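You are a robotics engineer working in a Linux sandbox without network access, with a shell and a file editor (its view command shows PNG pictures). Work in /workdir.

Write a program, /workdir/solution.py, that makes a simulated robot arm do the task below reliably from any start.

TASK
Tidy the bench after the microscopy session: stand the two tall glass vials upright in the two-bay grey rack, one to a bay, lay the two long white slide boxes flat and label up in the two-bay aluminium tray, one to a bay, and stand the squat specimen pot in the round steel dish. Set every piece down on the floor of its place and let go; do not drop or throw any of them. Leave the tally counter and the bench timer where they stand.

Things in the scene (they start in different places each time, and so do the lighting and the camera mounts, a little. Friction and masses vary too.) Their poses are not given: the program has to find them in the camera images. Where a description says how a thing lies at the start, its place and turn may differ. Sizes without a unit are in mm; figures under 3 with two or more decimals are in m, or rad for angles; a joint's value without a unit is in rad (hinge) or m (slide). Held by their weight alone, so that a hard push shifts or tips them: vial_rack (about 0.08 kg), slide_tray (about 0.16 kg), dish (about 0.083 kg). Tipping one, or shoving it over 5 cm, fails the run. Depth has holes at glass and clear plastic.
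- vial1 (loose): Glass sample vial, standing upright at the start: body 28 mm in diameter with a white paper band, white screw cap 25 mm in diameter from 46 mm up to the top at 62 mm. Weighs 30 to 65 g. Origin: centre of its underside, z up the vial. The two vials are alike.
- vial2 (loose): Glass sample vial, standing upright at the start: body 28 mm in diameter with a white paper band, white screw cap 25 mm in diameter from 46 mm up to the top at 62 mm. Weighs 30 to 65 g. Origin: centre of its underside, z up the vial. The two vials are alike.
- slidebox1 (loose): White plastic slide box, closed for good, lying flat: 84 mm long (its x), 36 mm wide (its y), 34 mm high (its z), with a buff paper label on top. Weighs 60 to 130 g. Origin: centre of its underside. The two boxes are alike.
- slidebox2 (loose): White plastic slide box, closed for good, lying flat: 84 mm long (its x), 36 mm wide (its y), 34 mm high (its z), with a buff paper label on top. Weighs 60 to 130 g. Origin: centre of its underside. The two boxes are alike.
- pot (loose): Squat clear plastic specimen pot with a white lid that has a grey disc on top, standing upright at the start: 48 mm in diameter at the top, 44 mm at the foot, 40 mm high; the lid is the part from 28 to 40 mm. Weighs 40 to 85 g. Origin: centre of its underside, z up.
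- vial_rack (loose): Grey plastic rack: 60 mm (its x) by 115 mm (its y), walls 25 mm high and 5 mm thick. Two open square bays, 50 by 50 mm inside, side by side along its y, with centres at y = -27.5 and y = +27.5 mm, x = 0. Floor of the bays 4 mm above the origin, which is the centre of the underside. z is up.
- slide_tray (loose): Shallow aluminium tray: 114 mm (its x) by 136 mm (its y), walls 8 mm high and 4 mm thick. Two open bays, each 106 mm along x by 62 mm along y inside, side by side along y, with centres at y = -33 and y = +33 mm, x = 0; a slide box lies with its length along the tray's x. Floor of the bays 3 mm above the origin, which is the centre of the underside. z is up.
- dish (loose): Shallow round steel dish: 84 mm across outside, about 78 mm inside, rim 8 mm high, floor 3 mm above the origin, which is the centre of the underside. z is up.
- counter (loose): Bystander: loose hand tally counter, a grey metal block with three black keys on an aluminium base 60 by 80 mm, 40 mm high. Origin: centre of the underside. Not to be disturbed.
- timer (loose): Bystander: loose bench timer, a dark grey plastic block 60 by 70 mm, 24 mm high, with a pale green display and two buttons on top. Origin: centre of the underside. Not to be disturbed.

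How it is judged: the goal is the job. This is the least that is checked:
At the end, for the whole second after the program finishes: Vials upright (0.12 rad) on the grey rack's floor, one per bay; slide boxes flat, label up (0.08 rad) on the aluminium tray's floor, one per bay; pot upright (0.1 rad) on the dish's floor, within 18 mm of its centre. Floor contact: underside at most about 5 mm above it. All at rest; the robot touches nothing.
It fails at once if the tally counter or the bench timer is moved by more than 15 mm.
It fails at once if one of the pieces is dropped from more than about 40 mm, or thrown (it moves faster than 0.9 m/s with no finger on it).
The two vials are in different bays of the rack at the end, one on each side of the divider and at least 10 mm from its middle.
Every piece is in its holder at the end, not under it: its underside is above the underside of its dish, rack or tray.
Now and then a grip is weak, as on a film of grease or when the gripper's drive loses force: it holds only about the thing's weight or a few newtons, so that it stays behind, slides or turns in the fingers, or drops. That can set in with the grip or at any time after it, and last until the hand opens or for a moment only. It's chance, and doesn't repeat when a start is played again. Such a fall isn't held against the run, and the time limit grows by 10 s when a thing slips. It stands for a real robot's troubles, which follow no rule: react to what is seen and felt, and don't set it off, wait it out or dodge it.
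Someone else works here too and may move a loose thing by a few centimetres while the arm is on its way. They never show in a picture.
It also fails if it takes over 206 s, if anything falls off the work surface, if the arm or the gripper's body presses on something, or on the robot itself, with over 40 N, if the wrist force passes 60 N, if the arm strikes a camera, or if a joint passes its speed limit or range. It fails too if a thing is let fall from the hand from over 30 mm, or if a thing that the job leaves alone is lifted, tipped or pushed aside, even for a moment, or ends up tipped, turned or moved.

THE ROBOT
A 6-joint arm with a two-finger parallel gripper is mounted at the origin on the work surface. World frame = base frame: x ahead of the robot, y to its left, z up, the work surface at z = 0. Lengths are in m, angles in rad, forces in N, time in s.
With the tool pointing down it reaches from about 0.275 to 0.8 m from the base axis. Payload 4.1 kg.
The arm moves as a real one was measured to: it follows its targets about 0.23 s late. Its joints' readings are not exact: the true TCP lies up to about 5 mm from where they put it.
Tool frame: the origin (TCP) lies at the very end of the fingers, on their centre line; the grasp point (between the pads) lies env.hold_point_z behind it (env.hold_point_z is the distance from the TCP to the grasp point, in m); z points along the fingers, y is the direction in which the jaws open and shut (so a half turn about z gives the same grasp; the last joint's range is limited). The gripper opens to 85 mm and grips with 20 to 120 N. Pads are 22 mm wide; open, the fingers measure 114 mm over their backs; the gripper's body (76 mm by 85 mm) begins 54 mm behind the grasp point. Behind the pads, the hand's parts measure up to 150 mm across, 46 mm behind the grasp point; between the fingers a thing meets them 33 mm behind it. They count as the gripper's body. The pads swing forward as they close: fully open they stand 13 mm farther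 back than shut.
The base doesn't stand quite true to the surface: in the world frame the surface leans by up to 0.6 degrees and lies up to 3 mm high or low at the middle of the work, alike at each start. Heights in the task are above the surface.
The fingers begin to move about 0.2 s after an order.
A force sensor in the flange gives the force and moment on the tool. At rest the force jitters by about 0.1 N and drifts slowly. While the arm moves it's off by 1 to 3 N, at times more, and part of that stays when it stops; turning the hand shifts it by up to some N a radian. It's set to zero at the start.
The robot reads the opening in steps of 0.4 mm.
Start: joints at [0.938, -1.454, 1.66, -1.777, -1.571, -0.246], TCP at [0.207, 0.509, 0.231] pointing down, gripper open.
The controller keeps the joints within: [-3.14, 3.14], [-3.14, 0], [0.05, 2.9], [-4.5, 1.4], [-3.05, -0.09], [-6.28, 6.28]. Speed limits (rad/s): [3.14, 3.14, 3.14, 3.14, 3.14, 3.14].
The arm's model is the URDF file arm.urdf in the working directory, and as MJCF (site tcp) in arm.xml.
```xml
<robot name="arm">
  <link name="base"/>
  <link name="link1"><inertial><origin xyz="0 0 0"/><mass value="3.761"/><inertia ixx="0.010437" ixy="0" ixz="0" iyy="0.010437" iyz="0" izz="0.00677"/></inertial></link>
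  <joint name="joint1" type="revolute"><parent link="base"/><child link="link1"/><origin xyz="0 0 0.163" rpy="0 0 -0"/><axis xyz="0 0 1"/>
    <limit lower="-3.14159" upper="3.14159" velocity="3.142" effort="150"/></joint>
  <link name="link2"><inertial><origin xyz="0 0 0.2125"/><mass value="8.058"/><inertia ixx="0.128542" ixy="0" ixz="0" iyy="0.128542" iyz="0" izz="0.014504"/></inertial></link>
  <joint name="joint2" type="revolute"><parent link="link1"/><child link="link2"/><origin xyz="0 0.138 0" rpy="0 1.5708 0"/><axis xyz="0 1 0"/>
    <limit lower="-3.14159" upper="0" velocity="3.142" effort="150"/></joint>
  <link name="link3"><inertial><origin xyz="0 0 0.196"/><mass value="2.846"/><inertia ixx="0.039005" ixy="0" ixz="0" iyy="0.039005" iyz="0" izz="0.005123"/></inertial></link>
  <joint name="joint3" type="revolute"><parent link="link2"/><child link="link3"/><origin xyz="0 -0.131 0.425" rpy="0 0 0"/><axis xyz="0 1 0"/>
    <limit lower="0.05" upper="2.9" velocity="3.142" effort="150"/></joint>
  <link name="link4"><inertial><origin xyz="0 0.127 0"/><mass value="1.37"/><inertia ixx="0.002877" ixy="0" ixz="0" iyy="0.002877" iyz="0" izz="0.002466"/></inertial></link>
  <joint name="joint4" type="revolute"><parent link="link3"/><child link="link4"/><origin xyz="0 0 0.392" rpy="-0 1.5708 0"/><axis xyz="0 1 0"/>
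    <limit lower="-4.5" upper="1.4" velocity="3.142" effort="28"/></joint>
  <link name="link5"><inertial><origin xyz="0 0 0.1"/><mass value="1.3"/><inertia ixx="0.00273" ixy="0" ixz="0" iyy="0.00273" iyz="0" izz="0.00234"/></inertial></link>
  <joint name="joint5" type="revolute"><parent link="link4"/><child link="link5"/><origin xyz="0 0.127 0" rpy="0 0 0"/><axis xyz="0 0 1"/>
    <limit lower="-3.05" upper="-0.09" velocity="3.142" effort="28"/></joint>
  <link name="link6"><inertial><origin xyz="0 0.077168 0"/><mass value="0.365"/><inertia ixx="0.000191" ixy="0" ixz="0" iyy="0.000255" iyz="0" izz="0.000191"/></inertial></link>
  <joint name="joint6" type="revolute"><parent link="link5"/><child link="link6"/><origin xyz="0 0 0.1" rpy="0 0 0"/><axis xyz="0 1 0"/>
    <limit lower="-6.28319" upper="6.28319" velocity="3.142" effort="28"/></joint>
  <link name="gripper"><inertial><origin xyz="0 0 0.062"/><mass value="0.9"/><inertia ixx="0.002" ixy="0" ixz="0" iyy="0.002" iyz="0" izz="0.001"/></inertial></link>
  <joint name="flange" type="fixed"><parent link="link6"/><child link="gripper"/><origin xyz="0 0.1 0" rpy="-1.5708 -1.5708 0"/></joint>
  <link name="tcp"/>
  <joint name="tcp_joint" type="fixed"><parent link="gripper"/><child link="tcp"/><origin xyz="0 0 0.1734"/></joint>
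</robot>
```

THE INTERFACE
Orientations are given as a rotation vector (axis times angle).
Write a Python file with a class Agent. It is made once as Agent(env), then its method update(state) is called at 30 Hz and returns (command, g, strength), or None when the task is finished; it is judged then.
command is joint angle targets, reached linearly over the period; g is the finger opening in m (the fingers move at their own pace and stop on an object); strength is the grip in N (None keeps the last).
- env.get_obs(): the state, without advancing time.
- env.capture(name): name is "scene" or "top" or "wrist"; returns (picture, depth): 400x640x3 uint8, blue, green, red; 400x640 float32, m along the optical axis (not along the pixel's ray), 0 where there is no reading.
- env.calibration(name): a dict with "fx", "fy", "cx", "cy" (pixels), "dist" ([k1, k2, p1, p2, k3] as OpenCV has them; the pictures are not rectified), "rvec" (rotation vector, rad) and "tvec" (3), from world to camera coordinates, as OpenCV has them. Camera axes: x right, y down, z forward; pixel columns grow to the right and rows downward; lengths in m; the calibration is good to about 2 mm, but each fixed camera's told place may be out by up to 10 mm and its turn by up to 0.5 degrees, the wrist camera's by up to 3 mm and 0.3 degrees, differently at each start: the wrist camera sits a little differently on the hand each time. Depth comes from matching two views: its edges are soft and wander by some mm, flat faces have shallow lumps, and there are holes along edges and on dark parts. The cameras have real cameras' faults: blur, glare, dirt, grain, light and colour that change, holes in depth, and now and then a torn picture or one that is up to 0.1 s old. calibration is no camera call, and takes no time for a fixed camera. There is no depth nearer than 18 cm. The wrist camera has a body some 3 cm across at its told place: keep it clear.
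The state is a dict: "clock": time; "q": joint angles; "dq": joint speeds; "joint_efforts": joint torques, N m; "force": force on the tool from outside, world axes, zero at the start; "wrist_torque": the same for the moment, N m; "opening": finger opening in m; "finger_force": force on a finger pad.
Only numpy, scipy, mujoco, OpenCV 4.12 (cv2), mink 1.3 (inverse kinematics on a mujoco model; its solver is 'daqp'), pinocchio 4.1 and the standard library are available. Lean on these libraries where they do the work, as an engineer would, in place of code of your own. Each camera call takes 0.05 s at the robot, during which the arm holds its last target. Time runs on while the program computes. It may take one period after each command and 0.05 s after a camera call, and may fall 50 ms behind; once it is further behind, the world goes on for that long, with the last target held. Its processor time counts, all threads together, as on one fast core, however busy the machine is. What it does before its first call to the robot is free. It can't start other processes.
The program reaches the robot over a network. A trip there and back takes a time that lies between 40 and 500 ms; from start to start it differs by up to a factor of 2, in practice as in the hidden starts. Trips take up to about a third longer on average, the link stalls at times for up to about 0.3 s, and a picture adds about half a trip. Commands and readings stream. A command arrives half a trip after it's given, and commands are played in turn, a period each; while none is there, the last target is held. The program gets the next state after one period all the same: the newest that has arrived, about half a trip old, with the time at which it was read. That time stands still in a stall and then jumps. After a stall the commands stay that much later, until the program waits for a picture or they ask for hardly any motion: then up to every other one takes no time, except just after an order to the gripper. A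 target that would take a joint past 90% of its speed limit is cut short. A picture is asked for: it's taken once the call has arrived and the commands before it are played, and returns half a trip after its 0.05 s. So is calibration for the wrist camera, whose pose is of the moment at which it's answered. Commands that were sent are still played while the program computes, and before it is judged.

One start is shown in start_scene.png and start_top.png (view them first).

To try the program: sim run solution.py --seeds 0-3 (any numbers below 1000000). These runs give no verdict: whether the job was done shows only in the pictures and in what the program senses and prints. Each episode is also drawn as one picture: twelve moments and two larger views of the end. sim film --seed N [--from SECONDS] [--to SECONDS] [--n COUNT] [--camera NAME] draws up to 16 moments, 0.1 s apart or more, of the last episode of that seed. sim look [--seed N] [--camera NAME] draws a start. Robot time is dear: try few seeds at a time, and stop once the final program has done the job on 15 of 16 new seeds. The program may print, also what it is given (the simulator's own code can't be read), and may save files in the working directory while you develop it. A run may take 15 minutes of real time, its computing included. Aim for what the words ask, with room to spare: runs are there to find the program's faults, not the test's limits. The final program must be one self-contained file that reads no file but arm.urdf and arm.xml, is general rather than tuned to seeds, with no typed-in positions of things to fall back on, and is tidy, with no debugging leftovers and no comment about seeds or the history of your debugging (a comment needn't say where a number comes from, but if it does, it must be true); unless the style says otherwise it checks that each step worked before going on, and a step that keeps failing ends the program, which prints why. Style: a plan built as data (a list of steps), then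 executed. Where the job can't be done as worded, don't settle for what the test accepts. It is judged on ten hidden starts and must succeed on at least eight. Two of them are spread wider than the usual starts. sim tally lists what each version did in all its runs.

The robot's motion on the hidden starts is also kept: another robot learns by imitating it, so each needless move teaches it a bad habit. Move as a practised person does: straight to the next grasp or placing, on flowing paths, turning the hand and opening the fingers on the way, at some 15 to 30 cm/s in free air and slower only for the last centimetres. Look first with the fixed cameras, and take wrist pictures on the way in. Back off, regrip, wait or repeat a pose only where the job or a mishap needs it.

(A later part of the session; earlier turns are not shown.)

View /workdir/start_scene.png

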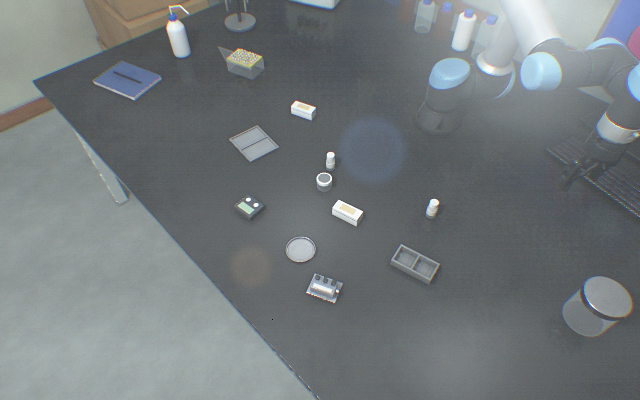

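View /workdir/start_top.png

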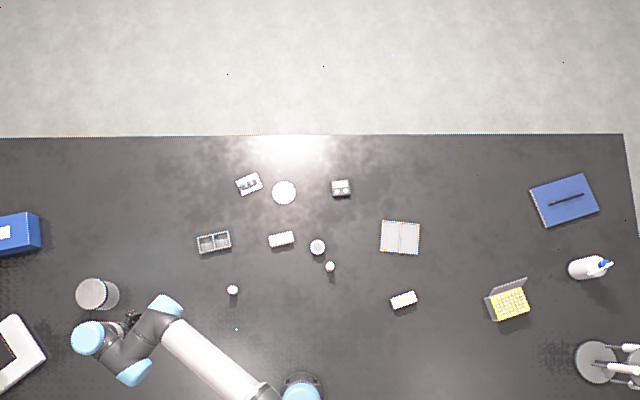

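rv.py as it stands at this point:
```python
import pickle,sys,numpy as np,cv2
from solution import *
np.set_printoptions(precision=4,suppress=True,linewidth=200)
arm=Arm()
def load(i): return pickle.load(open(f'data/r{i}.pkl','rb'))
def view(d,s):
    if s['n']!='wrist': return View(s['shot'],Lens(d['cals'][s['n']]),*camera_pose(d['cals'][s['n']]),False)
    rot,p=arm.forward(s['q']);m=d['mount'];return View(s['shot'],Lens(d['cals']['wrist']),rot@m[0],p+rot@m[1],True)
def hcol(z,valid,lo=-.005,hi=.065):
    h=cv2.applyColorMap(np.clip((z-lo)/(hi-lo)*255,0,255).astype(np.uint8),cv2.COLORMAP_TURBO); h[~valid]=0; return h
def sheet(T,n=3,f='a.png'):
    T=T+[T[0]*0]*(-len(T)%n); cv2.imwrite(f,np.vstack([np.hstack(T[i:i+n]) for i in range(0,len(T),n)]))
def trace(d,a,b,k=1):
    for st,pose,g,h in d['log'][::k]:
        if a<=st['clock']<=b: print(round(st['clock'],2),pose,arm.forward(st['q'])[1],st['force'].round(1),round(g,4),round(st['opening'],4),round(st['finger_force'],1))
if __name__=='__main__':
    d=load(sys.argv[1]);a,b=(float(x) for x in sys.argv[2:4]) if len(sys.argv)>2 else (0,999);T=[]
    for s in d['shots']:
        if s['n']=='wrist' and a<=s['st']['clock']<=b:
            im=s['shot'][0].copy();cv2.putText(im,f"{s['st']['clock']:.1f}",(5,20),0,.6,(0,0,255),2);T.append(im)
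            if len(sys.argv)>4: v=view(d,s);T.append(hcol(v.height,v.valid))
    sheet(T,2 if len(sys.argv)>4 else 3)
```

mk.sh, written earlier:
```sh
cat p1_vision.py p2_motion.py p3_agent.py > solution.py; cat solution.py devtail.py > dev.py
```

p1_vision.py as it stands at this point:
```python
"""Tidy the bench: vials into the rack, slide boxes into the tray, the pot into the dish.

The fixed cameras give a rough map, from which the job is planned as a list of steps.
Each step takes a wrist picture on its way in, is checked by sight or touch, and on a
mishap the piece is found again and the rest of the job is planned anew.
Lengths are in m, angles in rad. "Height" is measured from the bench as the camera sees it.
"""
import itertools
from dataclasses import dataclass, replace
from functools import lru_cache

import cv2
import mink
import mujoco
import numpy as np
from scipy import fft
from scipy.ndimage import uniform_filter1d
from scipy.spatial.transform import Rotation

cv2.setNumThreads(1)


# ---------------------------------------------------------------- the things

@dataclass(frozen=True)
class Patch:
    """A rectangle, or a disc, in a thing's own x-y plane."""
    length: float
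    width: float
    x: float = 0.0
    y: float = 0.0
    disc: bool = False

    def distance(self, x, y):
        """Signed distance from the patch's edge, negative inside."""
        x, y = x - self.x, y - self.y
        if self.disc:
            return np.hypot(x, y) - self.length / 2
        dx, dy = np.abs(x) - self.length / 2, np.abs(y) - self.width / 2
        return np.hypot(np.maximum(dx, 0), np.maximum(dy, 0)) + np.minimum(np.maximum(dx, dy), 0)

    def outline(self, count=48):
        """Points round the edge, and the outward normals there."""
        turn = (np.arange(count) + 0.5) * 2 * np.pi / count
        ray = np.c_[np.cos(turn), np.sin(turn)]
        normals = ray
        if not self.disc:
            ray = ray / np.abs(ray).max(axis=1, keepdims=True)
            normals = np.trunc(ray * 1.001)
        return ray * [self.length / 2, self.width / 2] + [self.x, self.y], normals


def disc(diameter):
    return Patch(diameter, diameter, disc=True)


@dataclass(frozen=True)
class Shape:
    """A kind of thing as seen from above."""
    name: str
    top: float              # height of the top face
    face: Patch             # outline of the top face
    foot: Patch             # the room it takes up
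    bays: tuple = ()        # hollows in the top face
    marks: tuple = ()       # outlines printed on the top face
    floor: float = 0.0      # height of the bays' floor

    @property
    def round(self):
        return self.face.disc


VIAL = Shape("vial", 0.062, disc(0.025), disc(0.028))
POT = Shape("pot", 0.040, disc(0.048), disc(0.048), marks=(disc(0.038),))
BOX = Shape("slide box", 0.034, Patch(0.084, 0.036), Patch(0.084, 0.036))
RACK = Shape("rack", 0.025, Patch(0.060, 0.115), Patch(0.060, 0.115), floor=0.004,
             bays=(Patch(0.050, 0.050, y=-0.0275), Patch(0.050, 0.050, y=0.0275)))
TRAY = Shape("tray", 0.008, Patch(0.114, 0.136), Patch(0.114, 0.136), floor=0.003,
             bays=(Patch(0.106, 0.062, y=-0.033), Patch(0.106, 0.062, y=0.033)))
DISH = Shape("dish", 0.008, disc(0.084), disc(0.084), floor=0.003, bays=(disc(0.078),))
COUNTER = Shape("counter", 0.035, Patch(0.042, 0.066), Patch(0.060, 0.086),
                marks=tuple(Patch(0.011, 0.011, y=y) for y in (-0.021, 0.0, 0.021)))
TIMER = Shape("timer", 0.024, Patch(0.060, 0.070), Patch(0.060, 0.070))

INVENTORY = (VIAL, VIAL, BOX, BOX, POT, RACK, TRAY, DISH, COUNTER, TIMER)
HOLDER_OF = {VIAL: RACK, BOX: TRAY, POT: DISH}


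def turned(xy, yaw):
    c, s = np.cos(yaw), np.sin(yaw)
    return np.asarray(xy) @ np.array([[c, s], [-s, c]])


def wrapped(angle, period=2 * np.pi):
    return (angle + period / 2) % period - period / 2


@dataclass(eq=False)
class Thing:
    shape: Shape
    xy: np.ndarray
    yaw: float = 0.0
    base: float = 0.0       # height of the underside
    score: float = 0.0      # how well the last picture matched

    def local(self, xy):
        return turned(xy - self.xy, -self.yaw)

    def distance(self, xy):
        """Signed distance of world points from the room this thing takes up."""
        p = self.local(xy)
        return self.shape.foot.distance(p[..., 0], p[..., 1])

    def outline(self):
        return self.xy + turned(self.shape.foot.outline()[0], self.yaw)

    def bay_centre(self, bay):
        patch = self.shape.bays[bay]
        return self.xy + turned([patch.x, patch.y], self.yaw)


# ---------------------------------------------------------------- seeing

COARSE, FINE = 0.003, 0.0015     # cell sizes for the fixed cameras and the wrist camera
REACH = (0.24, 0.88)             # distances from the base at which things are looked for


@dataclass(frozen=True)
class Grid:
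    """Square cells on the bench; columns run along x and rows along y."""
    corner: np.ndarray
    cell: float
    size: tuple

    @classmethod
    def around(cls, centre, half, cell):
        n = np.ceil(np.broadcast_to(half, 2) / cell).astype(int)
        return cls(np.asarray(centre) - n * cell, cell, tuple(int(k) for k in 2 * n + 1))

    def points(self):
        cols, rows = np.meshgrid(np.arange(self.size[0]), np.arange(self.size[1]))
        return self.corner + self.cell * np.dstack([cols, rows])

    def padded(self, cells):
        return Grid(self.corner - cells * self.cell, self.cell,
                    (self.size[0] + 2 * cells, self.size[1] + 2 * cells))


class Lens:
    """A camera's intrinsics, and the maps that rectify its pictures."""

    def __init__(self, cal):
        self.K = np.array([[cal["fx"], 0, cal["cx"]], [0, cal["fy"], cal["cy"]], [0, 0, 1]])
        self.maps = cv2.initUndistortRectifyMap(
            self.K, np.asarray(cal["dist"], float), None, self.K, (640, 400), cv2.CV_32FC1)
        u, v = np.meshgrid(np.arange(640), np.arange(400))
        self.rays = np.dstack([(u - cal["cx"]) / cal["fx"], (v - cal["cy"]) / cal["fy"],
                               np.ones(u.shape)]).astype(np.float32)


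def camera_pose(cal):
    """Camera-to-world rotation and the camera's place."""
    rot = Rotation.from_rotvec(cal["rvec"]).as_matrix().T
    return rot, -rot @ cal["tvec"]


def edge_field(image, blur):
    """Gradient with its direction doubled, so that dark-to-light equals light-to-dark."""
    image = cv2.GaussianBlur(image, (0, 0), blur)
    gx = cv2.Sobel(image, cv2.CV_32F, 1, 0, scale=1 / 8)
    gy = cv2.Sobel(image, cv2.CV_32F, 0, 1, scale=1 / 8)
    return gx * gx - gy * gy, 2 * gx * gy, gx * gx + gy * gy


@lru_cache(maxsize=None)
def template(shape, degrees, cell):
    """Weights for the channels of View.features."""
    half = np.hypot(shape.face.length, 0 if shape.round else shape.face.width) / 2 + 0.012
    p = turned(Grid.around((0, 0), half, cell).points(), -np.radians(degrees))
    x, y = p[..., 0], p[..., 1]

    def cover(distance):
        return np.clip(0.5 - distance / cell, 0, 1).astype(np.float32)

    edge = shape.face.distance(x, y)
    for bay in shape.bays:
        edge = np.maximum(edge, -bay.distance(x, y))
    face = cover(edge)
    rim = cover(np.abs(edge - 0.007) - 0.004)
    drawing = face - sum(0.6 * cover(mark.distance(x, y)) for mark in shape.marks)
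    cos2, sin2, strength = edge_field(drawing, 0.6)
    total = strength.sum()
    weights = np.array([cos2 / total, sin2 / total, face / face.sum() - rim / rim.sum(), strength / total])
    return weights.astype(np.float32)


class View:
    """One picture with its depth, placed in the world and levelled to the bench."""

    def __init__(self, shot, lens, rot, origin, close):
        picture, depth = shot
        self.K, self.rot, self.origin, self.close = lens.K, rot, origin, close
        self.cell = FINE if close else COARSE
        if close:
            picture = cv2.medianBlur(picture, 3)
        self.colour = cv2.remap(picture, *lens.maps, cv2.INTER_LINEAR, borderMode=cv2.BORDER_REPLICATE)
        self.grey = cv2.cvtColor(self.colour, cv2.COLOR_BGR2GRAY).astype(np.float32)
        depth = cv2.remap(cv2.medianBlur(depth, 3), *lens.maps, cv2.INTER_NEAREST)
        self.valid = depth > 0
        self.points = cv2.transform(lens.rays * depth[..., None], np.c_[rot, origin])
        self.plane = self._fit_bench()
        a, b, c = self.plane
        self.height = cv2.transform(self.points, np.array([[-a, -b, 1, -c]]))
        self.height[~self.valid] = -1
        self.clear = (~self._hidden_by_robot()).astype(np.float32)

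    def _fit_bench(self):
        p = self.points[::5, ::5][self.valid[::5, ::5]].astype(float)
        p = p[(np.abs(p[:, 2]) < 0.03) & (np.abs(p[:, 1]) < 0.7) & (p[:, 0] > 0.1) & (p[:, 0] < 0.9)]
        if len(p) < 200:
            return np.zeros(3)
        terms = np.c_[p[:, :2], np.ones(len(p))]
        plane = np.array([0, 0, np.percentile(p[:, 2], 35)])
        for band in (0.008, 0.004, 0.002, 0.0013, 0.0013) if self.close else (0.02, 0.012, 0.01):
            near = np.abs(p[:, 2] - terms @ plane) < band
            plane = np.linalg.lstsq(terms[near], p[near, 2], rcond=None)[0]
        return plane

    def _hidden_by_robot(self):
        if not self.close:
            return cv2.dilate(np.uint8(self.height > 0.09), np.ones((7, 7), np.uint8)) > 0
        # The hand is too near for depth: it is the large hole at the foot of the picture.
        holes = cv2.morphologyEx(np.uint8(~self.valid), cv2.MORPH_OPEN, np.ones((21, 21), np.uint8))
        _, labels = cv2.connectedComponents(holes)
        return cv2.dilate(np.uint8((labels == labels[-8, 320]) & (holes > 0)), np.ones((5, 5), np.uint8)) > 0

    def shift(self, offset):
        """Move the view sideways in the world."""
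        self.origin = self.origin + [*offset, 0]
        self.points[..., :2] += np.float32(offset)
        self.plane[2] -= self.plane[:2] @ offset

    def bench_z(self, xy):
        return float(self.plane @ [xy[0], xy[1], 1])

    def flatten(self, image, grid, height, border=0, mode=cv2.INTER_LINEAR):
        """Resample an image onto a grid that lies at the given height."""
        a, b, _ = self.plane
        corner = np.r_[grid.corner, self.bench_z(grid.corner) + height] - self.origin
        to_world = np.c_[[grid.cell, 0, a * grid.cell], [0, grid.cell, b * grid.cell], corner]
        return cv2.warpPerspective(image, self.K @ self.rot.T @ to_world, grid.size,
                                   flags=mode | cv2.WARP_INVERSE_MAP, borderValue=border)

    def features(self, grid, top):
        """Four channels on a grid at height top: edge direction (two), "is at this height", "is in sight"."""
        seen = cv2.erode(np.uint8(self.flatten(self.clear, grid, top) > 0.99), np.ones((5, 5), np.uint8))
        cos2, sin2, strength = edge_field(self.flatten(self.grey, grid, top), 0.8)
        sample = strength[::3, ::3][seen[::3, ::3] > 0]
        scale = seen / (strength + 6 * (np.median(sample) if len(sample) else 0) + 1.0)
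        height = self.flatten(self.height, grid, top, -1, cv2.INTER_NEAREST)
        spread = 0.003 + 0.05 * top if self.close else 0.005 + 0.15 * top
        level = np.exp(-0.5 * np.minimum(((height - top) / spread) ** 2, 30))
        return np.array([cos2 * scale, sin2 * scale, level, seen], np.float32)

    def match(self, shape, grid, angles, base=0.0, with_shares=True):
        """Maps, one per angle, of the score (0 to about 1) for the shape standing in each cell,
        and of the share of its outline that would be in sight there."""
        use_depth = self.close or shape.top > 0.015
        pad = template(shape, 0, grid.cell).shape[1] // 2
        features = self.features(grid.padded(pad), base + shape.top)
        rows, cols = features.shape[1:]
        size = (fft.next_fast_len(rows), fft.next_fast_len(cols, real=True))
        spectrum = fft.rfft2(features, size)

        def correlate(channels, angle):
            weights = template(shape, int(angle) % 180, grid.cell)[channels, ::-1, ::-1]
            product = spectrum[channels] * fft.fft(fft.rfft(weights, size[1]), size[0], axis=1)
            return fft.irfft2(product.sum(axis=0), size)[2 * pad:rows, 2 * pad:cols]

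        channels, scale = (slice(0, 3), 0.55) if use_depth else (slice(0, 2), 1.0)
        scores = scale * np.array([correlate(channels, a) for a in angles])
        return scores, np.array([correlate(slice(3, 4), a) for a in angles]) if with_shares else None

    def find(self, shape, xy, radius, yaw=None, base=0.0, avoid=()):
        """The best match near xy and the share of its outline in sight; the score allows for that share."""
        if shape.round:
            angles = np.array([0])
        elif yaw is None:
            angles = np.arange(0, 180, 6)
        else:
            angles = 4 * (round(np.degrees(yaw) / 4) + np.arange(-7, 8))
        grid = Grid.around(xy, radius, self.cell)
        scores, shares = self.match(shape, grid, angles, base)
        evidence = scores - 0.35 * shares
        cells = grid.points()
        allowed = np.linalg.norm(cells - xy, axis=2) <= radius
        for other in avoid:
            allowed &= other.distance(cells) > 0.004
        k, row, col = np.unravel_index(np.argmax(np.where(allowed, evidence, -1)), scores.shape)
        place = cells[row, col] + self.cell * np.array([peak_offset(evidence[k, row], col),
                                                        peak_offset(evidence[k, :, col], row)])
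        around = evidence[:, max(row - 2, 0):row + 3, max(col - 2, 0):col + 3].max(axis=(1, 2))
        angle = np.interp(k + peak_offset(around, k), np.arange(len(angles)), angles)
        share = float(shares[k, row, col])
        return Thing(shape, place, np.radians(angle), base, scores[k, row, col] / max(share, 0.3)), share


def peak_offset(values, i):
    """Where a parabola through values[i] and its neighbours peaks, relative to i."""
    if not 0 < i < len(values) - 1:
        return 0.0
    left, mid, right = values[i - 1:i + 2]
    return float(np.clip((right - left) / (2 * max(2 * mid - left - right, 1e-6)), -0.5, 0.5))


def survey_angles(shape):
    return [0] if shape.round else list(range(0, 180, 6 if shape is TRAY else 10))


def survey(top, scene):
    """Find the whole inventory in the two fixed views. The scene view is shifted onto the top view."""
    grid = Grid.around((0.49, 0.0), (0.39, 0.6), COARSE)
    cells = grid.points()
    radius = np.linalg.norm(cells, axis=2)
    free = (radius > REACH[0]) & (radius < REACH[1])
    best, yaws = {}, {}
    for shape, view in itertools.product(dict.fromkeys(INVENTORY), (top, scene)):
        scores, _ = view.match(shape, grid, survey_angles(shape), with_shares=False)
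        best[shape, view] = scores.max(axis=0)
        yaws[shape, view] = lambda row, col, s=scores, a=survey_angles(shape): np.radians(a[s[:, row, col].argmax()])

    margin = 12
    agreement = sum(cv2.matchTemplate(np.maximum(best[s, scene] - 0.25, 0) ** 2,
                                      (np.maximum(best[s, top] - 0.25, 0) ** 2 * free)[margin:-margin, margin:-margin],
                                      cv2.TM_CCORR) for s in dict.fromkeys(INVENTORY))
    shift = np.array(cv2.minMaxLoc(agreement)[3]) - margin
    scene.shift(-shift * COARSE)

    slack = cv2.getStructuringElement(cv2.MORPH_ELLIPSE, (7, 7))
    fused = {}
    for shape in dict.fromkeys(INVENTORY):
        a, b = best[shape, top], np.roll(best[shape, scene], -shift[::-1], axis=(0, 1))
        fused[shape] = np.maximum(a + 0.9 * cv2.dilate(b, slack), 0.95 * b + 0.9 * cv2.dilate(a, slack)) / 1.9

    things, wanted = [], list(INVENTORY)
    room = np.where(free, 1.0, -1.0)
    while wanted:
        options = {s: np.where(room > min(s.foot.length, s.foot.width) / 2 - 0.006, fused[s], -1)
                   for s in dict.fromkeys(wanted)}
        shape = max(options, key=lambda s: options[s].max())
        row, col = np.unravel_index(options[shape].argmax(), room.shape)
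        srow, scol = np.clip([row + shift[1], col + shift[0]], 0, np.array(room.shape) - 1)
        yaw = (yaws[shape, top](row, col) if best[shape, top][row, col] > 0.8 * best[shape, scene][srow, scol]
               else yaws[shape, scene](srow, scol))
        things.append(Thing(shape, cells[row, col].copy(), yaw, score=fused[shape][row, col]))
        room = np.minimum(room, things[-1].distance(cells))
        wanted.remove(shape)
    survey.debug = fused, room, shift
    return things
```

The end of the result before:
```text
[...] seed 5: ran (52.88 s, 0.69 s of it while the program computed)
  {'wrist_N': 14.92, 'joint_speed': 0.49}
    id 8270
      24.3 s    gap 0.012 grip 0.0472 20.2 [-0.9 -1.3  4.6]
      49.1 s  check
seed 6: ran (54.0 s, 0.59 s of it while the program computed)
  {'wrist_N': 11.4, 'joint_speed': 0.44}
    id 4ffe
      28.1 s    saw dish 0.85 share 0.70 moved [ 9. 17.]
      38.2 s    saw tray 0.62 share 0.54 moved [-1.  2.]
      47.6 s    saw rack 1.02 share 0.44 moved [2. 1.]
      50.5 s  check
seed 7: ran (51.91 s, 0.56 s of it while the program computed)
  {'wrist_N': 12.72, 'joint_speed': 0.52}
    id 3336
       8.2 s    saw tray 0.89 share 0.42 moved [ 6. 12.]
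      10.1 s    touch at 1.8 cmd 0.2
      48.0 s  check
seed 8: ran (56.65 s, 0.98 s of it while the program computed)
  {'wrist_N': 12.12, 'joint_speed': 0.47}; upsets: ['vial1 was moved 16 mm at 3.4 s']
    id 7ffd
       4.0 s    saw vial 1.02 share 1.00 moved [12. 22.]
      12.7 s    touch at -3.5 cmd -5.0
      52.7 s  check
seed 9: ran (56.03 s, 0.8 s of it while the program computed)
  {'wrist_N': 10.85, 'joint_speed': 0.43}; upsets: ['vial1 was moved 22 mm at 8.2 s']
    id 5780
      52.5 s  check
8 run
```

```bash
cd /workdir; grep -A14 -E "^seed (2|3|8|9): ran" o.txt | grep -v peaks; python rv.py 378e; python -c "
from rv import *
trace(load('378e'),16,19.5,2);print();trace(load('7ffd'),10.5,13.5,3)
for i,t in (('8ede',7.4),('378e',7.4),('7ffd',3.4),('5780',8.2)):
  d=load(i);print(i,[(round(st['clock'],2),arm.forward(st['q'])[1]) for st,*_ in d['log'] if abs(st['clock']-t)<.04], [x[1] for x in d['shots'][2]['things'] if x[0]=='vial'])
"
```

View /workdir/a.png

```text
seed 2: ran (52.48 s, 0.7 s of it while the program computed)
  printed:
    id 8ede
       0.1 s  pick slide box
       3.6 s    saw slide box 1.02 share 1.00 moved [-10.   1.]
       5.4 s    gap 0.020 grip 0.0355 20.9 [-1.8  0.   4.5]
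       5.4 s  place slide box
       8.8 s    saw tray 0.76 share 0.58 moved [-4. -5.]
      11.4 s    touch at -0.6 cmd -1.9
      11.8 s  pick vial
      13.8 s    saw vial 0.99 share 1.00 moved [-2.  6.]
      15.7 s    gap 0.062 grip 0.0270 21.0 [-0.4  0.3  2.5]
      15.7 s  place vial
      18.4 s    saw rack 1.01 share 0.62 moved [-0.  4.]
--
seed 3: ran (21.47 s, 0.62 s of it while the program computed)
  printed:
    id 378e
       0.1 s  pick slide box
       3.8 s    saw slide box 1.05 share 1.00 moved [ 1. 15.]
       5.8 s    gap 0.100 grip 0.0355 21.9 [-2.8 -6.6 22.6]
       5.8 s  place slide box
      10.1 s    saw tray 0.90 share 0.62 moved [9. 1.]
      12.9 s    touch at -0.9 cmd -2.5
      13.4 s  pick vial
      15.7 s    saw vial 0.90 share 1.00 moved [2. 4.]
      17.6 s    gap 0.100 grip 0.0266 21.0 [-1.1  1.7  8.9]
      17.6 s  place vial
      18.6 s  the vial slipped out of the fingers
--
seed 8: ran (56.65 s, 0.98 s of it while the program computed)
  printed:
    id 7ffd
       0.1 s  pick vial
       4.0 s    saw vial 1.02 share 1.00 moved [12. 22.]
       5.9 s    gap 0.100 grip 0.0270 21.2 [-0.2 -1.1  5.2]
       5.9 s  place vial
       9.1 s    saw rack 1.03 share 0.53 moved [5. 5.]
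      12.7 s    touch at -3.5 cmd -5.0
      13.2 s  pick slide box
      15.3 s    saw slide box 1.04 share 1.00 moved [-5.  4.]
      17.3 s    gap 0.056 grip 0.0355 19.9 [ 1.3 -1.2  3.3]
      17.3 s  place slide box
      20.0 s    saw tray 0.89 share 0.51 moved [ 9. -6.]
--
seed 9: ran (56.03 s, 0.8 s of it while the program computed)
  printed:
    id 5780
       0.1 s  pick pot
       3.5 s    saw pot 1.05 share 1.00 moved [-7.  5.]
       5.4 s    gap 0.067 grip 0.0472 20.1 [-0.8 -0.7  5. ]
       5.4 s  place pot
       9.3 s    saw dish 0.78 share 0.69 moved [-3. -6.]
      12.0 s    touch at -0.9 cmd -2.3
      12.5 s  pick vial
      14.3 s    saw vial 0.99 share 1.00 moved [-3.  6.]
      16.2 s    gap 0.032 grip 0.0266 20.3 [-1.6  0.7  5.3]
      16.2 s  place vial
      20.1 s    saw rack 0.99 share 0.86 moved [-9.  7.]
16.02 [ 0.2729 -0.3293  0.1031  0.1362  0.    ] [ 0.271 -0.333  0.135] [ 1.  -2.2 -0.3] 0.054 0.054 0.0
16.09 [ 0.2731 -0.3288  0.0881  0.1362  0.    ] [ 0.271 -0.333  0.135] [ 1.1 -2.  -0.3] 0.054 0.054 0.0
16.16 [ 0.2733 -0.3286  0.0732  0.1362  0.    ] [ 0.2711 -0.3329  0.1348] [ 1.  -1.9 -0.2] 0.054 0.054 0.0
16.23 [ 0.2733 -0.3285  0.0608  0.1362  0.    ] [ 0.2712 -0.3328  0.1339] [ 0.8 -2.1  0.6] 0.054 0.054 0.0
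16.29 [ 0.2733 -0.3285  0.0517  0.1362  0.    ] [ 0.2714 -0.3324  0.1315] [ 0.2 -2.1  0.7] 0.054 0.054 0.0
16.36 [ 0.2733 -0.3285  0.0449  0.1362  0.    ] [ 0.2718 -0.3319  0.1273] [-0.  -2.6  0.3] 0.054 0.054 0.0
16.43 [ 0.2733 -0.3285  0.0399  0.1362  0.    ] [ 0.2722 -0.3314  0.1205] [-0.9 -2.2  0.2] 0.054 0.054 0.0
16.49 [ 0.2733 -0.3285  0.0361  0.1362  0.    ] [ 0.2726 -0.3308  0.1111] [ 0.1 -2.1 -0.2] 0.054 0.054 0.0
16.56 [ 0.2733 -0.3285  0.0334  0.1362  0.    ] [ 0.273  -0.3304  0.0996] [ 0.8 -2.1 -0.2] 0.054 0.054 0.0
16.61 [ 0.2733 -0.3285  0.0313  0.1362  0.    ] [ 0.2732 -0.3301  0.0903] [ 0.2 -1.7  0.6] 0.054 0.054 0.0
16.69 [ 0.2733 -0.3285  0.0298  0.1362  0.    ] [ 0.2734 -0.3297  0.0752] [ 0.  -2.9 -0.4] 0.054 0.054 0.0
16.75 [ 0.2733 -0.3285  0.0288  0.1362  0.    ] [ 0.2734 -0.3294  0.066 ] [ 0.5 -2.4 -1.3] 0.054 0.054 0.0
16.82 [ 0.2733 -0.3285  0.0282  0.1362  0.    ] [ 0.2734 -0.3291  0.056 ] [ 0.8 -1.7 -1.9] 0.054 0.054 0.0
16.88 [ 0.2733 -0.3285  0.0281  0.1362  0.    ] [ 0.2734 -0.329   0.0497] [ 0.3 -1.3 -1.4] 0.054 0.054 0.0
16.96 [ 0.2733 -0.3285  0.0281  0.1362  0.    ] [ 0.2733 -0.3288  0.0433] [ 0.6 -0.8  0. ] 0.0 0.054 0.0
17.02 [ 0.2733 -0.3285  0.0281  0.1362  0.    ] [ 0.2733 -0.3287  0.0389] [ 0.9 -2.1 -0.4] 0.0 0.054 0.0
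17.09 [ 0.2733 -0.3285  0.0281  0.1362  0.    ] [ 0.2733 -0.3286  0.0356] [ 0.7 -1.3  0.1] 0.0 0.054 0.0
17.15 [ 0.2733 -0.3285  0.0281  0.1362  0.    ] [ 0.2733 -0.3286  0.0334] [ 0.8 -1.4 -0.7] 0.0 0.054 0.0
17.23 [ 0.2733 -0.3285  0.0281  0.1362  0.    ] [ 0.2733 -0.3286  0.0313] [ 1.  -1.6 -0.5] 0.0 0.054 0.0
17.29 [ 0.2733 -0.3285  0.0281  0.1362  0.    ] [ 0.2733 -0.3285  0.03  ] [ 0.8 -1.9 -0.6] 0.0 0.054 0.0
17.36 [ 0.2733 -0.3285  0.0281  0.1362  0.    ] [ 0.2733 -0.3285  0.0292] [ 0.1 -1.7 -0.1] 0.0 0.054 0.0
17.41 [ 0.2733 -0.3285  0.0281  0.1362  0.    ] [ 0.2733 -0.3285  0.0289] [-0.1 -1.4 -0.1] 0.0 0.054 0.0
17.48 [ 0.2733 -0.3285  0.0281  0.1362  0.    ] [ 0.2733 -0.3285  0.0285] [ 0.1 -1.7 -0.4] 0.0 0.0458 0.0
17.56 [ 0.2733 -0.3285  0.0281  0.1362  0.    ] [ 0.2733 -0.3285  0.0284] [ 0.  -1.4 -0.5] 0.0 0.0344 0.0
17.62 [ 0.2733 -0.3285  0.0282  0.1362  0.    ] [ 0.2733 -0.3286  0.0283] [-0.   0.1  8.6] 0.0 0.0266 21.0
17.69 [ 0.2733 -0.3285  0.0292  0.1362  0.    ] [ 0.2733 -0.3287  0.0284] [-0.1 -0.9  4.4] 0.0 0.0266 20.4
17.75 [ 0.2733 -0.3285  0.0324  0.1362  0.    ] [ 0.2733 -0.3287  0.0284] [ 0.1 -0.9  4.7] 0.0 0.0266 20.4
17.82 [ 0.2733 -0.3285  0.0387  0.1362  0.    ] [ 0.2733 -0.3287  0.0284] [ 0.3 -1.2  1.1] 0.0 0.0266 20.2
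17.88 [ 0.2733 -0.3285  0.048   0.1362  0.    ] [ 0.2733 -0.3287  0.0283] [ 0.4 -1.4 -0.8] 0.0 0.0273 10.9
17.96 [ 0.2733 -0.3285  0.0604  0.1362  0.    ] [ 0.2733 -0.3285  0.0282] [ 0.5 -1.5 -0. ] 0.0 0.0277 1.2
18.02 [ 0.2733 -0.3285  0.0759  0.1362  0.    ] [ 0.2733 -0.3285  0.0282] [ 0.4 -1.7 -0.2] 0.0 0.0277 1.2
18.09 [ 0.2736 -0.3282  0.0935  0.1362  0.    ] [ 0.2732 -0.3285  0.0283] [ 0.5 -1.3 -0.3] 0.0 0.0277 1.1
18.16 [ 0.2772 -0.3248  0.1101  0.1362  0.    ] [ 0.2732 -0.3285  0.0291] [ 1.  -2.5 -0.4] 0.0 0.0277 1.1
18.22 [ 0.2857 -0.3169  0.1225  0.1362  0.    ] [ 0.2732 -0.3284  0.0309] [ 1.3 -2.6 -0.8] 0.0 0.0277 1.0
18.29 [ 0.2978 -0.3055  0.1305  0.1362  0.    ] [ 0.2732 -0.3284  0.0353] [ 1.  -1.  -1.4] 0.0 0.0277 1.2
18.36 [ 0.3108 -0.2933  0.1359  0.1362  0.    ] [ 0.2732 -0.3285  0.0417] [ 0.6 -1.  -1.3] 0.0 0.0266 0.0
18.42 [ 0.3241 -0.2809  0.14    0.1362  0.    ] [ 0.2733 -0.3286  0.0495] [-0.6 -1.6 -1.9] 0.0 0.0249 1.8
18.49 [ 0.3375 -0.2683  0.1432  0.1362  0.    ] [ 0.2735 -0.3289  0.0625] [ 0.8 -1.7 -0.5] 0.0 0.0245 0.0
18.55 [ 0.3443 -0.262   0.1446  0.1362  0.    ] [ 0.2741 -0.3287  0.0745] [ 1.1 -1.3 -1.3] 0.0 0.0163 0.0
18.62 [ 0.3443 -0.262   0.1446  0.1362  0.    ] [ 0.2765 -0.327   0.0889] [ 0.6 -2.  -1. ] 0.0 0.0057 0.0
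18.69 [ 0.3443 -0.262   0.1446  0.1362  0.    ] [ 0.2823 -0.322   0.1039] [-1.4 -2.2 -0.8] 0.0 0.0 0.0
18.75 [ 0.3443 -0.262   0.1446  0.1362  0.    ] [ 0.2891 -0.3157  0.1137] [-0.8 -2.1 -1.2] 0.0 0.0 0.0
18.82 [ 0.3443 -0.262   0.1446  0.1362  0.    ] [ 0.3002 -0.3055  0.1237] [-0.7 -2.8  0.1] 0.0 0.0 0.0
18.88 [ 0.3443 -0.262   0.1446  0.1362  0.    ] [ 0.31   -0.2963  0.1299] [ 0.  -1.9 -1. ] 0.0 0.0 0.0
18.96 [ 0.3443 -0.262   0.1446  0.1362  0.    ] [ 0.3228 -0.2842  0.1359] [ 1.6 -0.5  0.6] 0.0 0.0 0.0
19.02 [ 0.3443 -0.262   0.1446  0.1362  0.    ] [ 0.3312 -0.2759  0.1394] [ 1.5 -1.9  0.1] 0.0 0.0 0.0
19.09 [ 0.3443 -0.262   0.1446  0.1362  0.    ] [ 0.3365 -0.2704  0.1416] [ 0.6 -1.4 -1. ] 0.0 0.0 0.0
19.16 [ 0.3443 -0.262   0.1446  0.1362  0.    ] [ 0.3398 -0.2669  0.1429] [ 1.  -1.8 -1.5] 0.0 0.0 0.0
19.22 [ 0.3443 -0.262   0.1446  0.1362  0.    ] [ 0.3415 -0.2651  0.1435] [ 0.1 -1.7 -0.3] 0.0 0.0 0.0
19.28 [ 0.3443 -0.262   0.1446  0.1362  0.    ] [ 0.3427 -0.2638  0.144 ] [ 0.1 -2.3 -0.1] 0.0 0.0 0.0
19.34 [ 0.3443 -0.262   0.1446  0.1362  0.    ] [ 0.3433 -0.2631  0.1442] [ 0.3 -2.  -0.1] 0.0 0.0 0.0
19.43 [ 0.3443 -0.262   0.1446  0.1362  0.    ] [ 0.3438 -0.2626  0.1444] [-0.1 -2.3 -0.2] 0.0 0.0 0.0
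19.49 [ 0.3443 -0.262   0.1446  0.1362  0.    ] [ 0.344  -0.2623  0.1445] [ 0.2 -2.3 -0.6] 0.0 0.0 0.0

10.5 [ 0.5991 -0.0751  0.0369  1.184   0.    ] [ 0.5992 -0.0751  0.047 ] [-0.3  0.6 -0.9] 0.0 0.027 20.8
10.59 [ 0.5991 -0.0751  0.0366  1.184   0.    ] [ 0.5991 -0.0751  0.043 ] [ 0.3  0.7 -0.3] 0.0 0.027 20.8
10.68 [ 0.5991 -0.0751  0.0363  1.184   0.    ] [ 0.5991 -0.0751  0.0404] [ 0.2  0.8 -0.1] 0.0 0.027 20.8
10.8 [ 0.5991 -0.0751  0.036   1.184   0.    ] [ 0.5991 -0.0751  0.0385] [ 0.5  0.7 -0.4] 0.0 0.027 20.8
10.9 [ 0.5991 -0.0751  0.0357  1.184   0.    ] [ 0.5991 -0.0751  0.0377] [ 0.6  0.  -0.7] 0.0 0.027 20.8
11.0 [ 0.5991 -0.0751  0.0354  1.184   0.    ] [ 0.5991 -0.0751  0.0371] [ 0.4  0.5 -0.1] 0.0 0.027 20.8
11.1 [ 0.5991 -0.0751  0.0351  1.184   0.    ] [ 0.5991 -0.0751  0.0367] [ 0.4  0.4 -0.4] 0.0 0.027 20.8
11.2 [ 0.5991 -0.0751  0.0348  1.184   0.    ] [ 0.5991 -0.0751  0.0364] [ 0.1  0.8 -0.5] 0.0 0.027 20.8
11.3 [ 0.5991 -0.0751  0.0345  1.184   0.    ] [ 0.5991 -0.0751  0.0361] [ 0.4  0.8 -0.5] 0.0 0.027 20.8
11.4 [ 0.5991 -0.0751  0.0342  1.184   0.    ] [ 0.5991 -0.0751  0.0358] [ 0.4  0.8 -0.8] 0.0 0.027 20.8
11.5 [ 0.5991 -0.0751  0.0339  1.184   0.    ] [ 0.5991 -0.0751  0.0355] [ 0.3  0.7 -1. ] 0.0 0.027 20.8
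11.6 [ 0.5991 -0.0751  0.0336  1.184   0.    ] [ 0.5991 -0.0751  0.0352] [ 0.4  0.5 -0.8] 0.0 0.027 20.8
11.7 [ 0.5991 -0.0751  0.0333  1.184   0.    ] [ 0.5991 -0.0751  0.0349] [ 0.3  0.1 -0.4] 0.0 0.027 20.8
11.8 [ 0.5991 -0.0751  0.033   1.184   0.    ] [ 0.5991 -0.0751  0.0346] [ 0.3  0.2 -0.5] 0.0 0.027 20.8
11.9 [ 0.5991 -0.0751  0.0327  1.184   0.    ] [ 0.5991 -0.0751  0.0343] [-0.   0.2 -0.4] 0.0 0.027 20.8
11.99 [ 0.5991 -0.0751  0.0324  1.184   0.    ] [ 0.5991 -0.0751  0.034 ] [ 0.1  0.1 -0.6] 0.0 0.027 20.8
12.1 [ 0.5991 -0.0751  0.0321  1.184   0.    ] [ 0.5991 -0.0751  0.0337] [-0.2  0.  -0.4] 0.0 0.027 20.8
12.2 [ 0.5991 -0.0751  0.0318  1.184   0.    ] [ 0.5991 -0.0751  0.0334] [-0.1  0.2 -0.4] 0.0 0.027 20.8
12.3 [ 0.5991 -0.0751  0.0315  1.184   0.    ] [ 0.5991 -0.0751  0.0331] [-0.1  0.3 -0.2] 0.0 0.027 20.8
12.39 [ 0.5991 -0.0751  0.0312  1.184   0.    ] [ 0.5991 -0.0751  0.0328] [ 0.5  0.1 -0.2] 0.0 0.027 20.8
12.5 [ 0.5991 -0.0751  0.0309  1.184   0.    ] [ 0.5991 -0.0751  0.0325] [0.5 0.1 0. ] 0.0 0.027 20.8
12.6 [ 0.5991 -0.0751  0.0306  1.184   0.    ] [ 0.5991 -0.0751  0.0322] [ 0.2 -0.  -0.2] 0.0 0.027 20.8
12.7 [ 0.5991 -0.0751  0.0319  1.184   0.    ] [ 0.5991 -0.0751  0.0319] [0.4 0.4 1.4] 0.04 0.027 20.9
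12.8 [ 0.5991 -0.0751  0.0319  1.184   0.    ] [ 0.5993 -0.0751  0.0318] [-0.1  0.5  4.2] 0.04 0.027 21.2
12.9 [ 0.5991 -0.0751  0.0319  1.184   0.    ] [ 0.5994 -0.0752  0.0317] [-0.5  1.   6.9] 0.04 0.027 21.4
12.99 [ 0.5991 -0.0751  0.0319  1.184   0.    ] [ 0.5995 -0.0752  0.0317] [-1.   1.1  9.2] 0.04 0.027 21.7
13.1 [ 0.5991 -0.0751  0.0319  1.184   0.    ] [ 0.5996 -0.0752  0.0317] [0.6 0.6 5.3] 0.04 0.027 21.3
13.2 [ 0.5991 -0.0751  0.0319  1.184   0.    ] [ 0.5993 -0.0751  0.0317] [ 0.3  0.9 -0.9] 0.04 0.0305 0.0
13.3 [ 0.5991 -0.0751  0.033   1.184   0.    ] [ 0.5992 -0.0751  0.0317] [ 0.9  0.6 -0.4] 0.04 0.0398 0.0
13.4 [ 0.5991 -0.0751  0.0389  1.184   0.    ] [ 0.5991 -0.0751  0.0318] [ 0.6  0.2 -0.5] 0.04 0.0401 0.0
13.5 [ 0.5991 -0.0751  0.0517  1.184   0.    ] [ 0.5991 -0.0751  0.0319] [ 0.6  0.4 -0.5] 0.04 0.0401 0.0
8ede [(7.37, array([ 0.4791, -0.0022,  0.1524])), (7.4, array([ 0.4829, -0.0107,  0.1527]))] [array([ 0.556, -0.105]), array([0.427, 0.144])]
378e [(7.41, array([0.3899, 0.2283, 0.1384]))] [array([ 0.52 , -0.006]), array([ 0.271, -0.333])]
7ffd [(3.38, array([0.3731, 0.3899, 0.1784])), (3.42, array([0.3793, 0.3853, 0.1744]))] [array([0.424, 0.351]), array([ 0.457, -0.357])]
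5780 [(8.18, array([ 0.4315, -0.1456,  0.1523])), (8.21, array([ 0.4328, -0.1548,  0.1521]))] [array([ 0.445, -0.21 ]), array([ 0.397, -0.237])]
```

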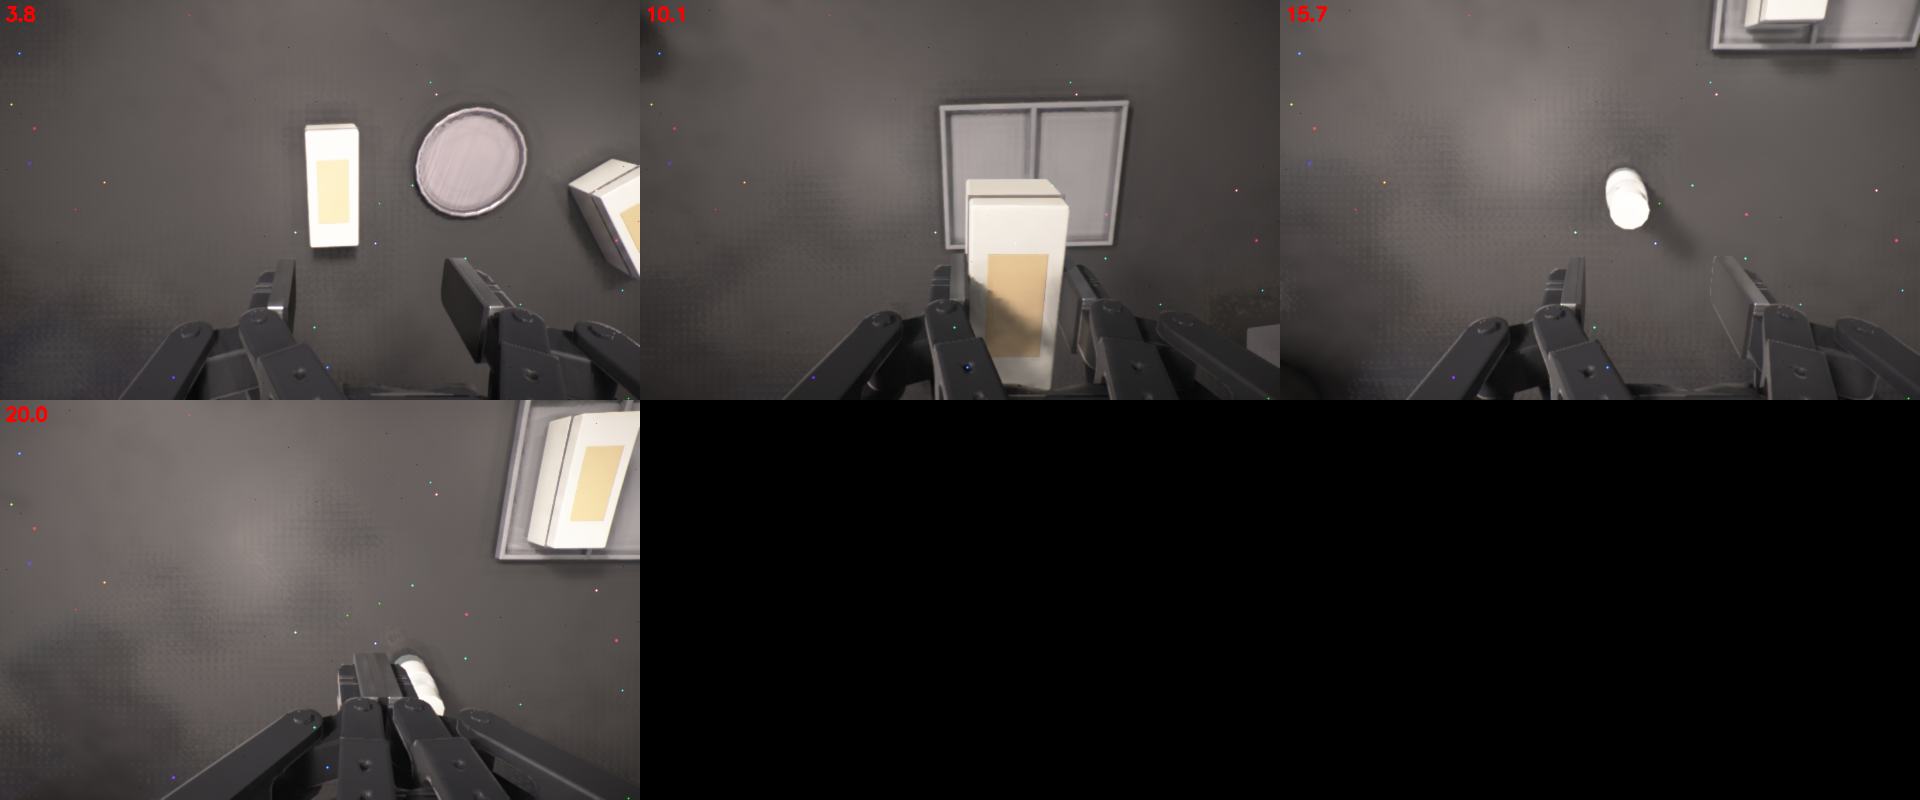

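```bash
cd /workdir; python - <<'E'
s=open('p1_vision.py').read()
s=s.replace('''Patch(0.084, 0.036), Patch(0.084, 0.036))''','''Patch(0.084, 0.036), Patch(0.084, 0.036), marks=(Patch(0.044, 0.024),))''')
s=s.replace('''

def peak_offset''','''
    def find_in_hand(self, shape, pose, hang):
        """How a held piece sits: its underside's centre (ahead, up) from the TCP, and its lean about the jaw axis.

        The hand is too near for depth, so outlines alone are fitted, favouring the way it was picked up.
        """
        rings = [(shape.foot, 0.0)] + [(patch, shape.top) for patch in (shape.face, *shape.marks)]
        points, tangents = [], []
        for patch, z in rings:
            xy, normals = patch.outline(24)
            shown = normals[:, 0] > (0.3 if z == 0 else -2)     # only the camera's side of the foot is seen
            points.append(np.c_[xy, np.full(len(xy), z)][shown])
            tangents.append(np.c_[-normals[:, 1], normals[:, 0], np.zeros(len(xy))][shown])
        points, tangents = np.vstack(points), np.vstack(tangents)

        cos2, sin2, strength = edge_field(self.grey, 1.6)
        field = np.dstack([cos2, sin2]) / (strength + 6 * np.median(strength[::4, ::4]) + 0.5)[..., None]
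        project = self.K @ self.rot.T @ Rotation.from_euler("z", pose[3]).as_matrix()
        tcp = self.K @ self.rot.T @ (pose[:3] - self.origin)
        shifts = np.array(list(itertools.product(np.arange(-2, 3) * 0.002, np.arange(-2, 3) * 0.0015,
                                                 np.arange(-18, 3) * 0.0015)))
        fits = []
        for lean in np.radians(np.arange(-36, 37, 4)):
            turn = Rotation.from_euler("y", lean).as_matrix()
            underside = shifts + [0, 0, PAD_CENTRE] - turn @ [0, 0, hang + PAD_CENTRE]
            seen = np.float32(tcp + underside @ project.T)[:, None] + np.float32(points @ (project @ turn).T)
            u, v = seen[..., 0] / seen[..., 2], seen[..., 1] / seen[..., 2]
            d = tangents @ (project @ turn).T
            direction = (d[:, 0] - u.mean(axis=0) * d[:, 2]) + 1j * (d[:, 1] - v.mean(axis=0) * d[:, 2])
            doubled = -(direction / np.abs(direction)) ** 2
            edges = cv2.remap(field, u, v, cv2.INTER_LINEAR)
            score = (edges[..., 0] @ doubled.real + edges[..., 1] @ doubled.imag) / len(points)
            as_picked = (np.abs(shifts[:, 2]) < 0.004) & (abs(lean) < 0.1)
            k = np.argmax(score + 0.1 * as_picked)
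            fits.append((score[k] + 0.1 * as_picked[k], as_picked[k], underside[k, 0], underside[k, 2], lean))
        self.fits = fits
        score, as_picked, ahead, up, lean = max(fits)
        return (0.0, -hang, 0.0) if as_picked or score < 0.4 else (ahead, up, lean)


def peak_offset''')
s=s.replace("REACH = (0.24","PAD_CENTRE = 0.012               # a held piece turns about a point this far behind the TCP\nREACH = (0.24")
open('p1_vision.py','w').write(s)
E
sh mk.sh; cat > t3.py <<'E'
from rv import *
import glob,time
SH={s.name:s for s in INVENTORY}
for f in sorted(glob.glob('data/r*.pkl')):
    d=load(f[6:10]);o=[]
    for s in d['shots']:
        if s['n']=='wrist' and s['held'] and s['st']['opening']>.02:
            v=view(d,s);sh=SH[s['held']];t0=time.process_time();r=v.find_in_hand(sh,s['pose'],GRASP_HEIGHT[sh]);dt=time.process_time()-t0
            b=max(v.fits);b2=v.find_in_hand(sh,s['pose'],GRASP_HEIGHT[sh]-.012)
            o.append(f"{sh.name[:3]} {b[0]:.2f} {int(b[1])} {b[2]*1e3:.0f} {(b[3]+GRASP_HEIGHT[sh])*1e3:.0f} {np.degrees(b[4]):.0f} [{max(v.fits)[0]:.2f} {(b2[1]+GRASP_HEIGHT[sh])*1e3:.0f} {np.degrees(b2[2]):.0f}]")
    print(f[6:10],round(dt,3),' | '.join(o))
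E
python t3.py
```

```text
1ed1 0.016 sli 0.68 0 -7 -4 8 [0.58 2 4] | via 0.82 1 -3 -1 4 [0.77 -6 4] | sli 0.65 1 -2 -1 4 [0.56 -3 8] | via 0.79 1 -7 -1 4 [0.70 0 4] | pot 0.85 1 -4 -0 0 [0.75 0 0]
235f 0.015 pot 0.95 1 -6 -3 4 [0.84 -3 4] | via 0.88 1 0 -1 0 [0.81 -5 0] | via 0.96 1 0 -3 0 [0.85 -3 0] | sli 0.84 1 -2 0 4 [0.74 -10 0] | sli 0.87 1 -2 0 4 [0.76 -1 4]
3336 0.017 sli 0.89 1 0 2 4 [0.80 -4 8] | sli 0.82 1 -2 -2 0 [0.72 -1 0] | via 0.93 1 0 -1 0 [0.83 -5 0] | via 0.68 1 -7 -3 4 [0.58 -5 0] | pot 0.98 1 -4 -1 4 [0.87 0 4]
378e 0.018 sli 0.76 1 -4 -2 0 [0.66 -1 0]
4ffe 0.012 via 0.86 1 -2 -1 0 [0.75 -1 0] | sli 0.69 1 0 -0 0 [0.59 -6 0] | pot 0.81 1 0 -1 4 [0.72 -3 4] | sli 0.72 0 -7 -6 8 [0.62 -5 0] | via 0.79 1 2 0 0 [0.69 0 0]
5780 0.012 pot 0.78 1 -2 -0 0 [0.68 0 0] | via 0.74 1 -2 -1 0 [0.64 -1 0] | sli 0.67 1 0 -3 0 [0.62 -6 0] | sli 0.65 1 -4 2 4 [0.57 -5 0] | via 0.93 1 -7 -3 4 [0.78 -6 0]
7ffd 0.015 via 0.88 1 -4 -1 0 [0.78 -1 0] | sli 0.82 1 -2 -3 0 [0.72 -3 0] | via 0.91 1 -7 -1 4 [0.79 0 4] | pot 0.90 1 -6 -1 4 [0.77 0 4] | sli 0.81 1 -2 -3 0 [0.71 -3 0]
8270 0.012 via 0.69 1 -7 -3 4 [0.55 -1 4] | sli 0.74 1 0 -2 0 [0.65 -9 0] | pot 0.84 1 -4 -1 4 [0.75 -3 4] | sli 0.66 1 -2 -2 0 [0.64 -6 0] | via 0.83 1 -7 -3 4 [0.74 -3 4]
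8ede 0.016 sli 0.62 1 -4 -3 0 [0.52 -3 0] | via 0.76 1 -2 -1 0 [0.66 -1 4] | via 0.64 1 -5 -3 4 [0.52 -1 4] | sli 0.65 1 -4 -3 0 [0.55 -3 0] | pot 0.95 1 -6 0 4 [0.80 -1 0]
e511 0.016 pot 0.68 1 -2 1 0 [0.58 1 0] | via 0.64 1 -7 -3 4 [0.53 -1 -4] | via 0.65 1 -5 -1 4 [0.55 -1 4] | sli 0.54 1 -4 -3 4 [0.52 -2 16] | sli 0.54 1 -4 -3 4 [0.44 -4 4]
```

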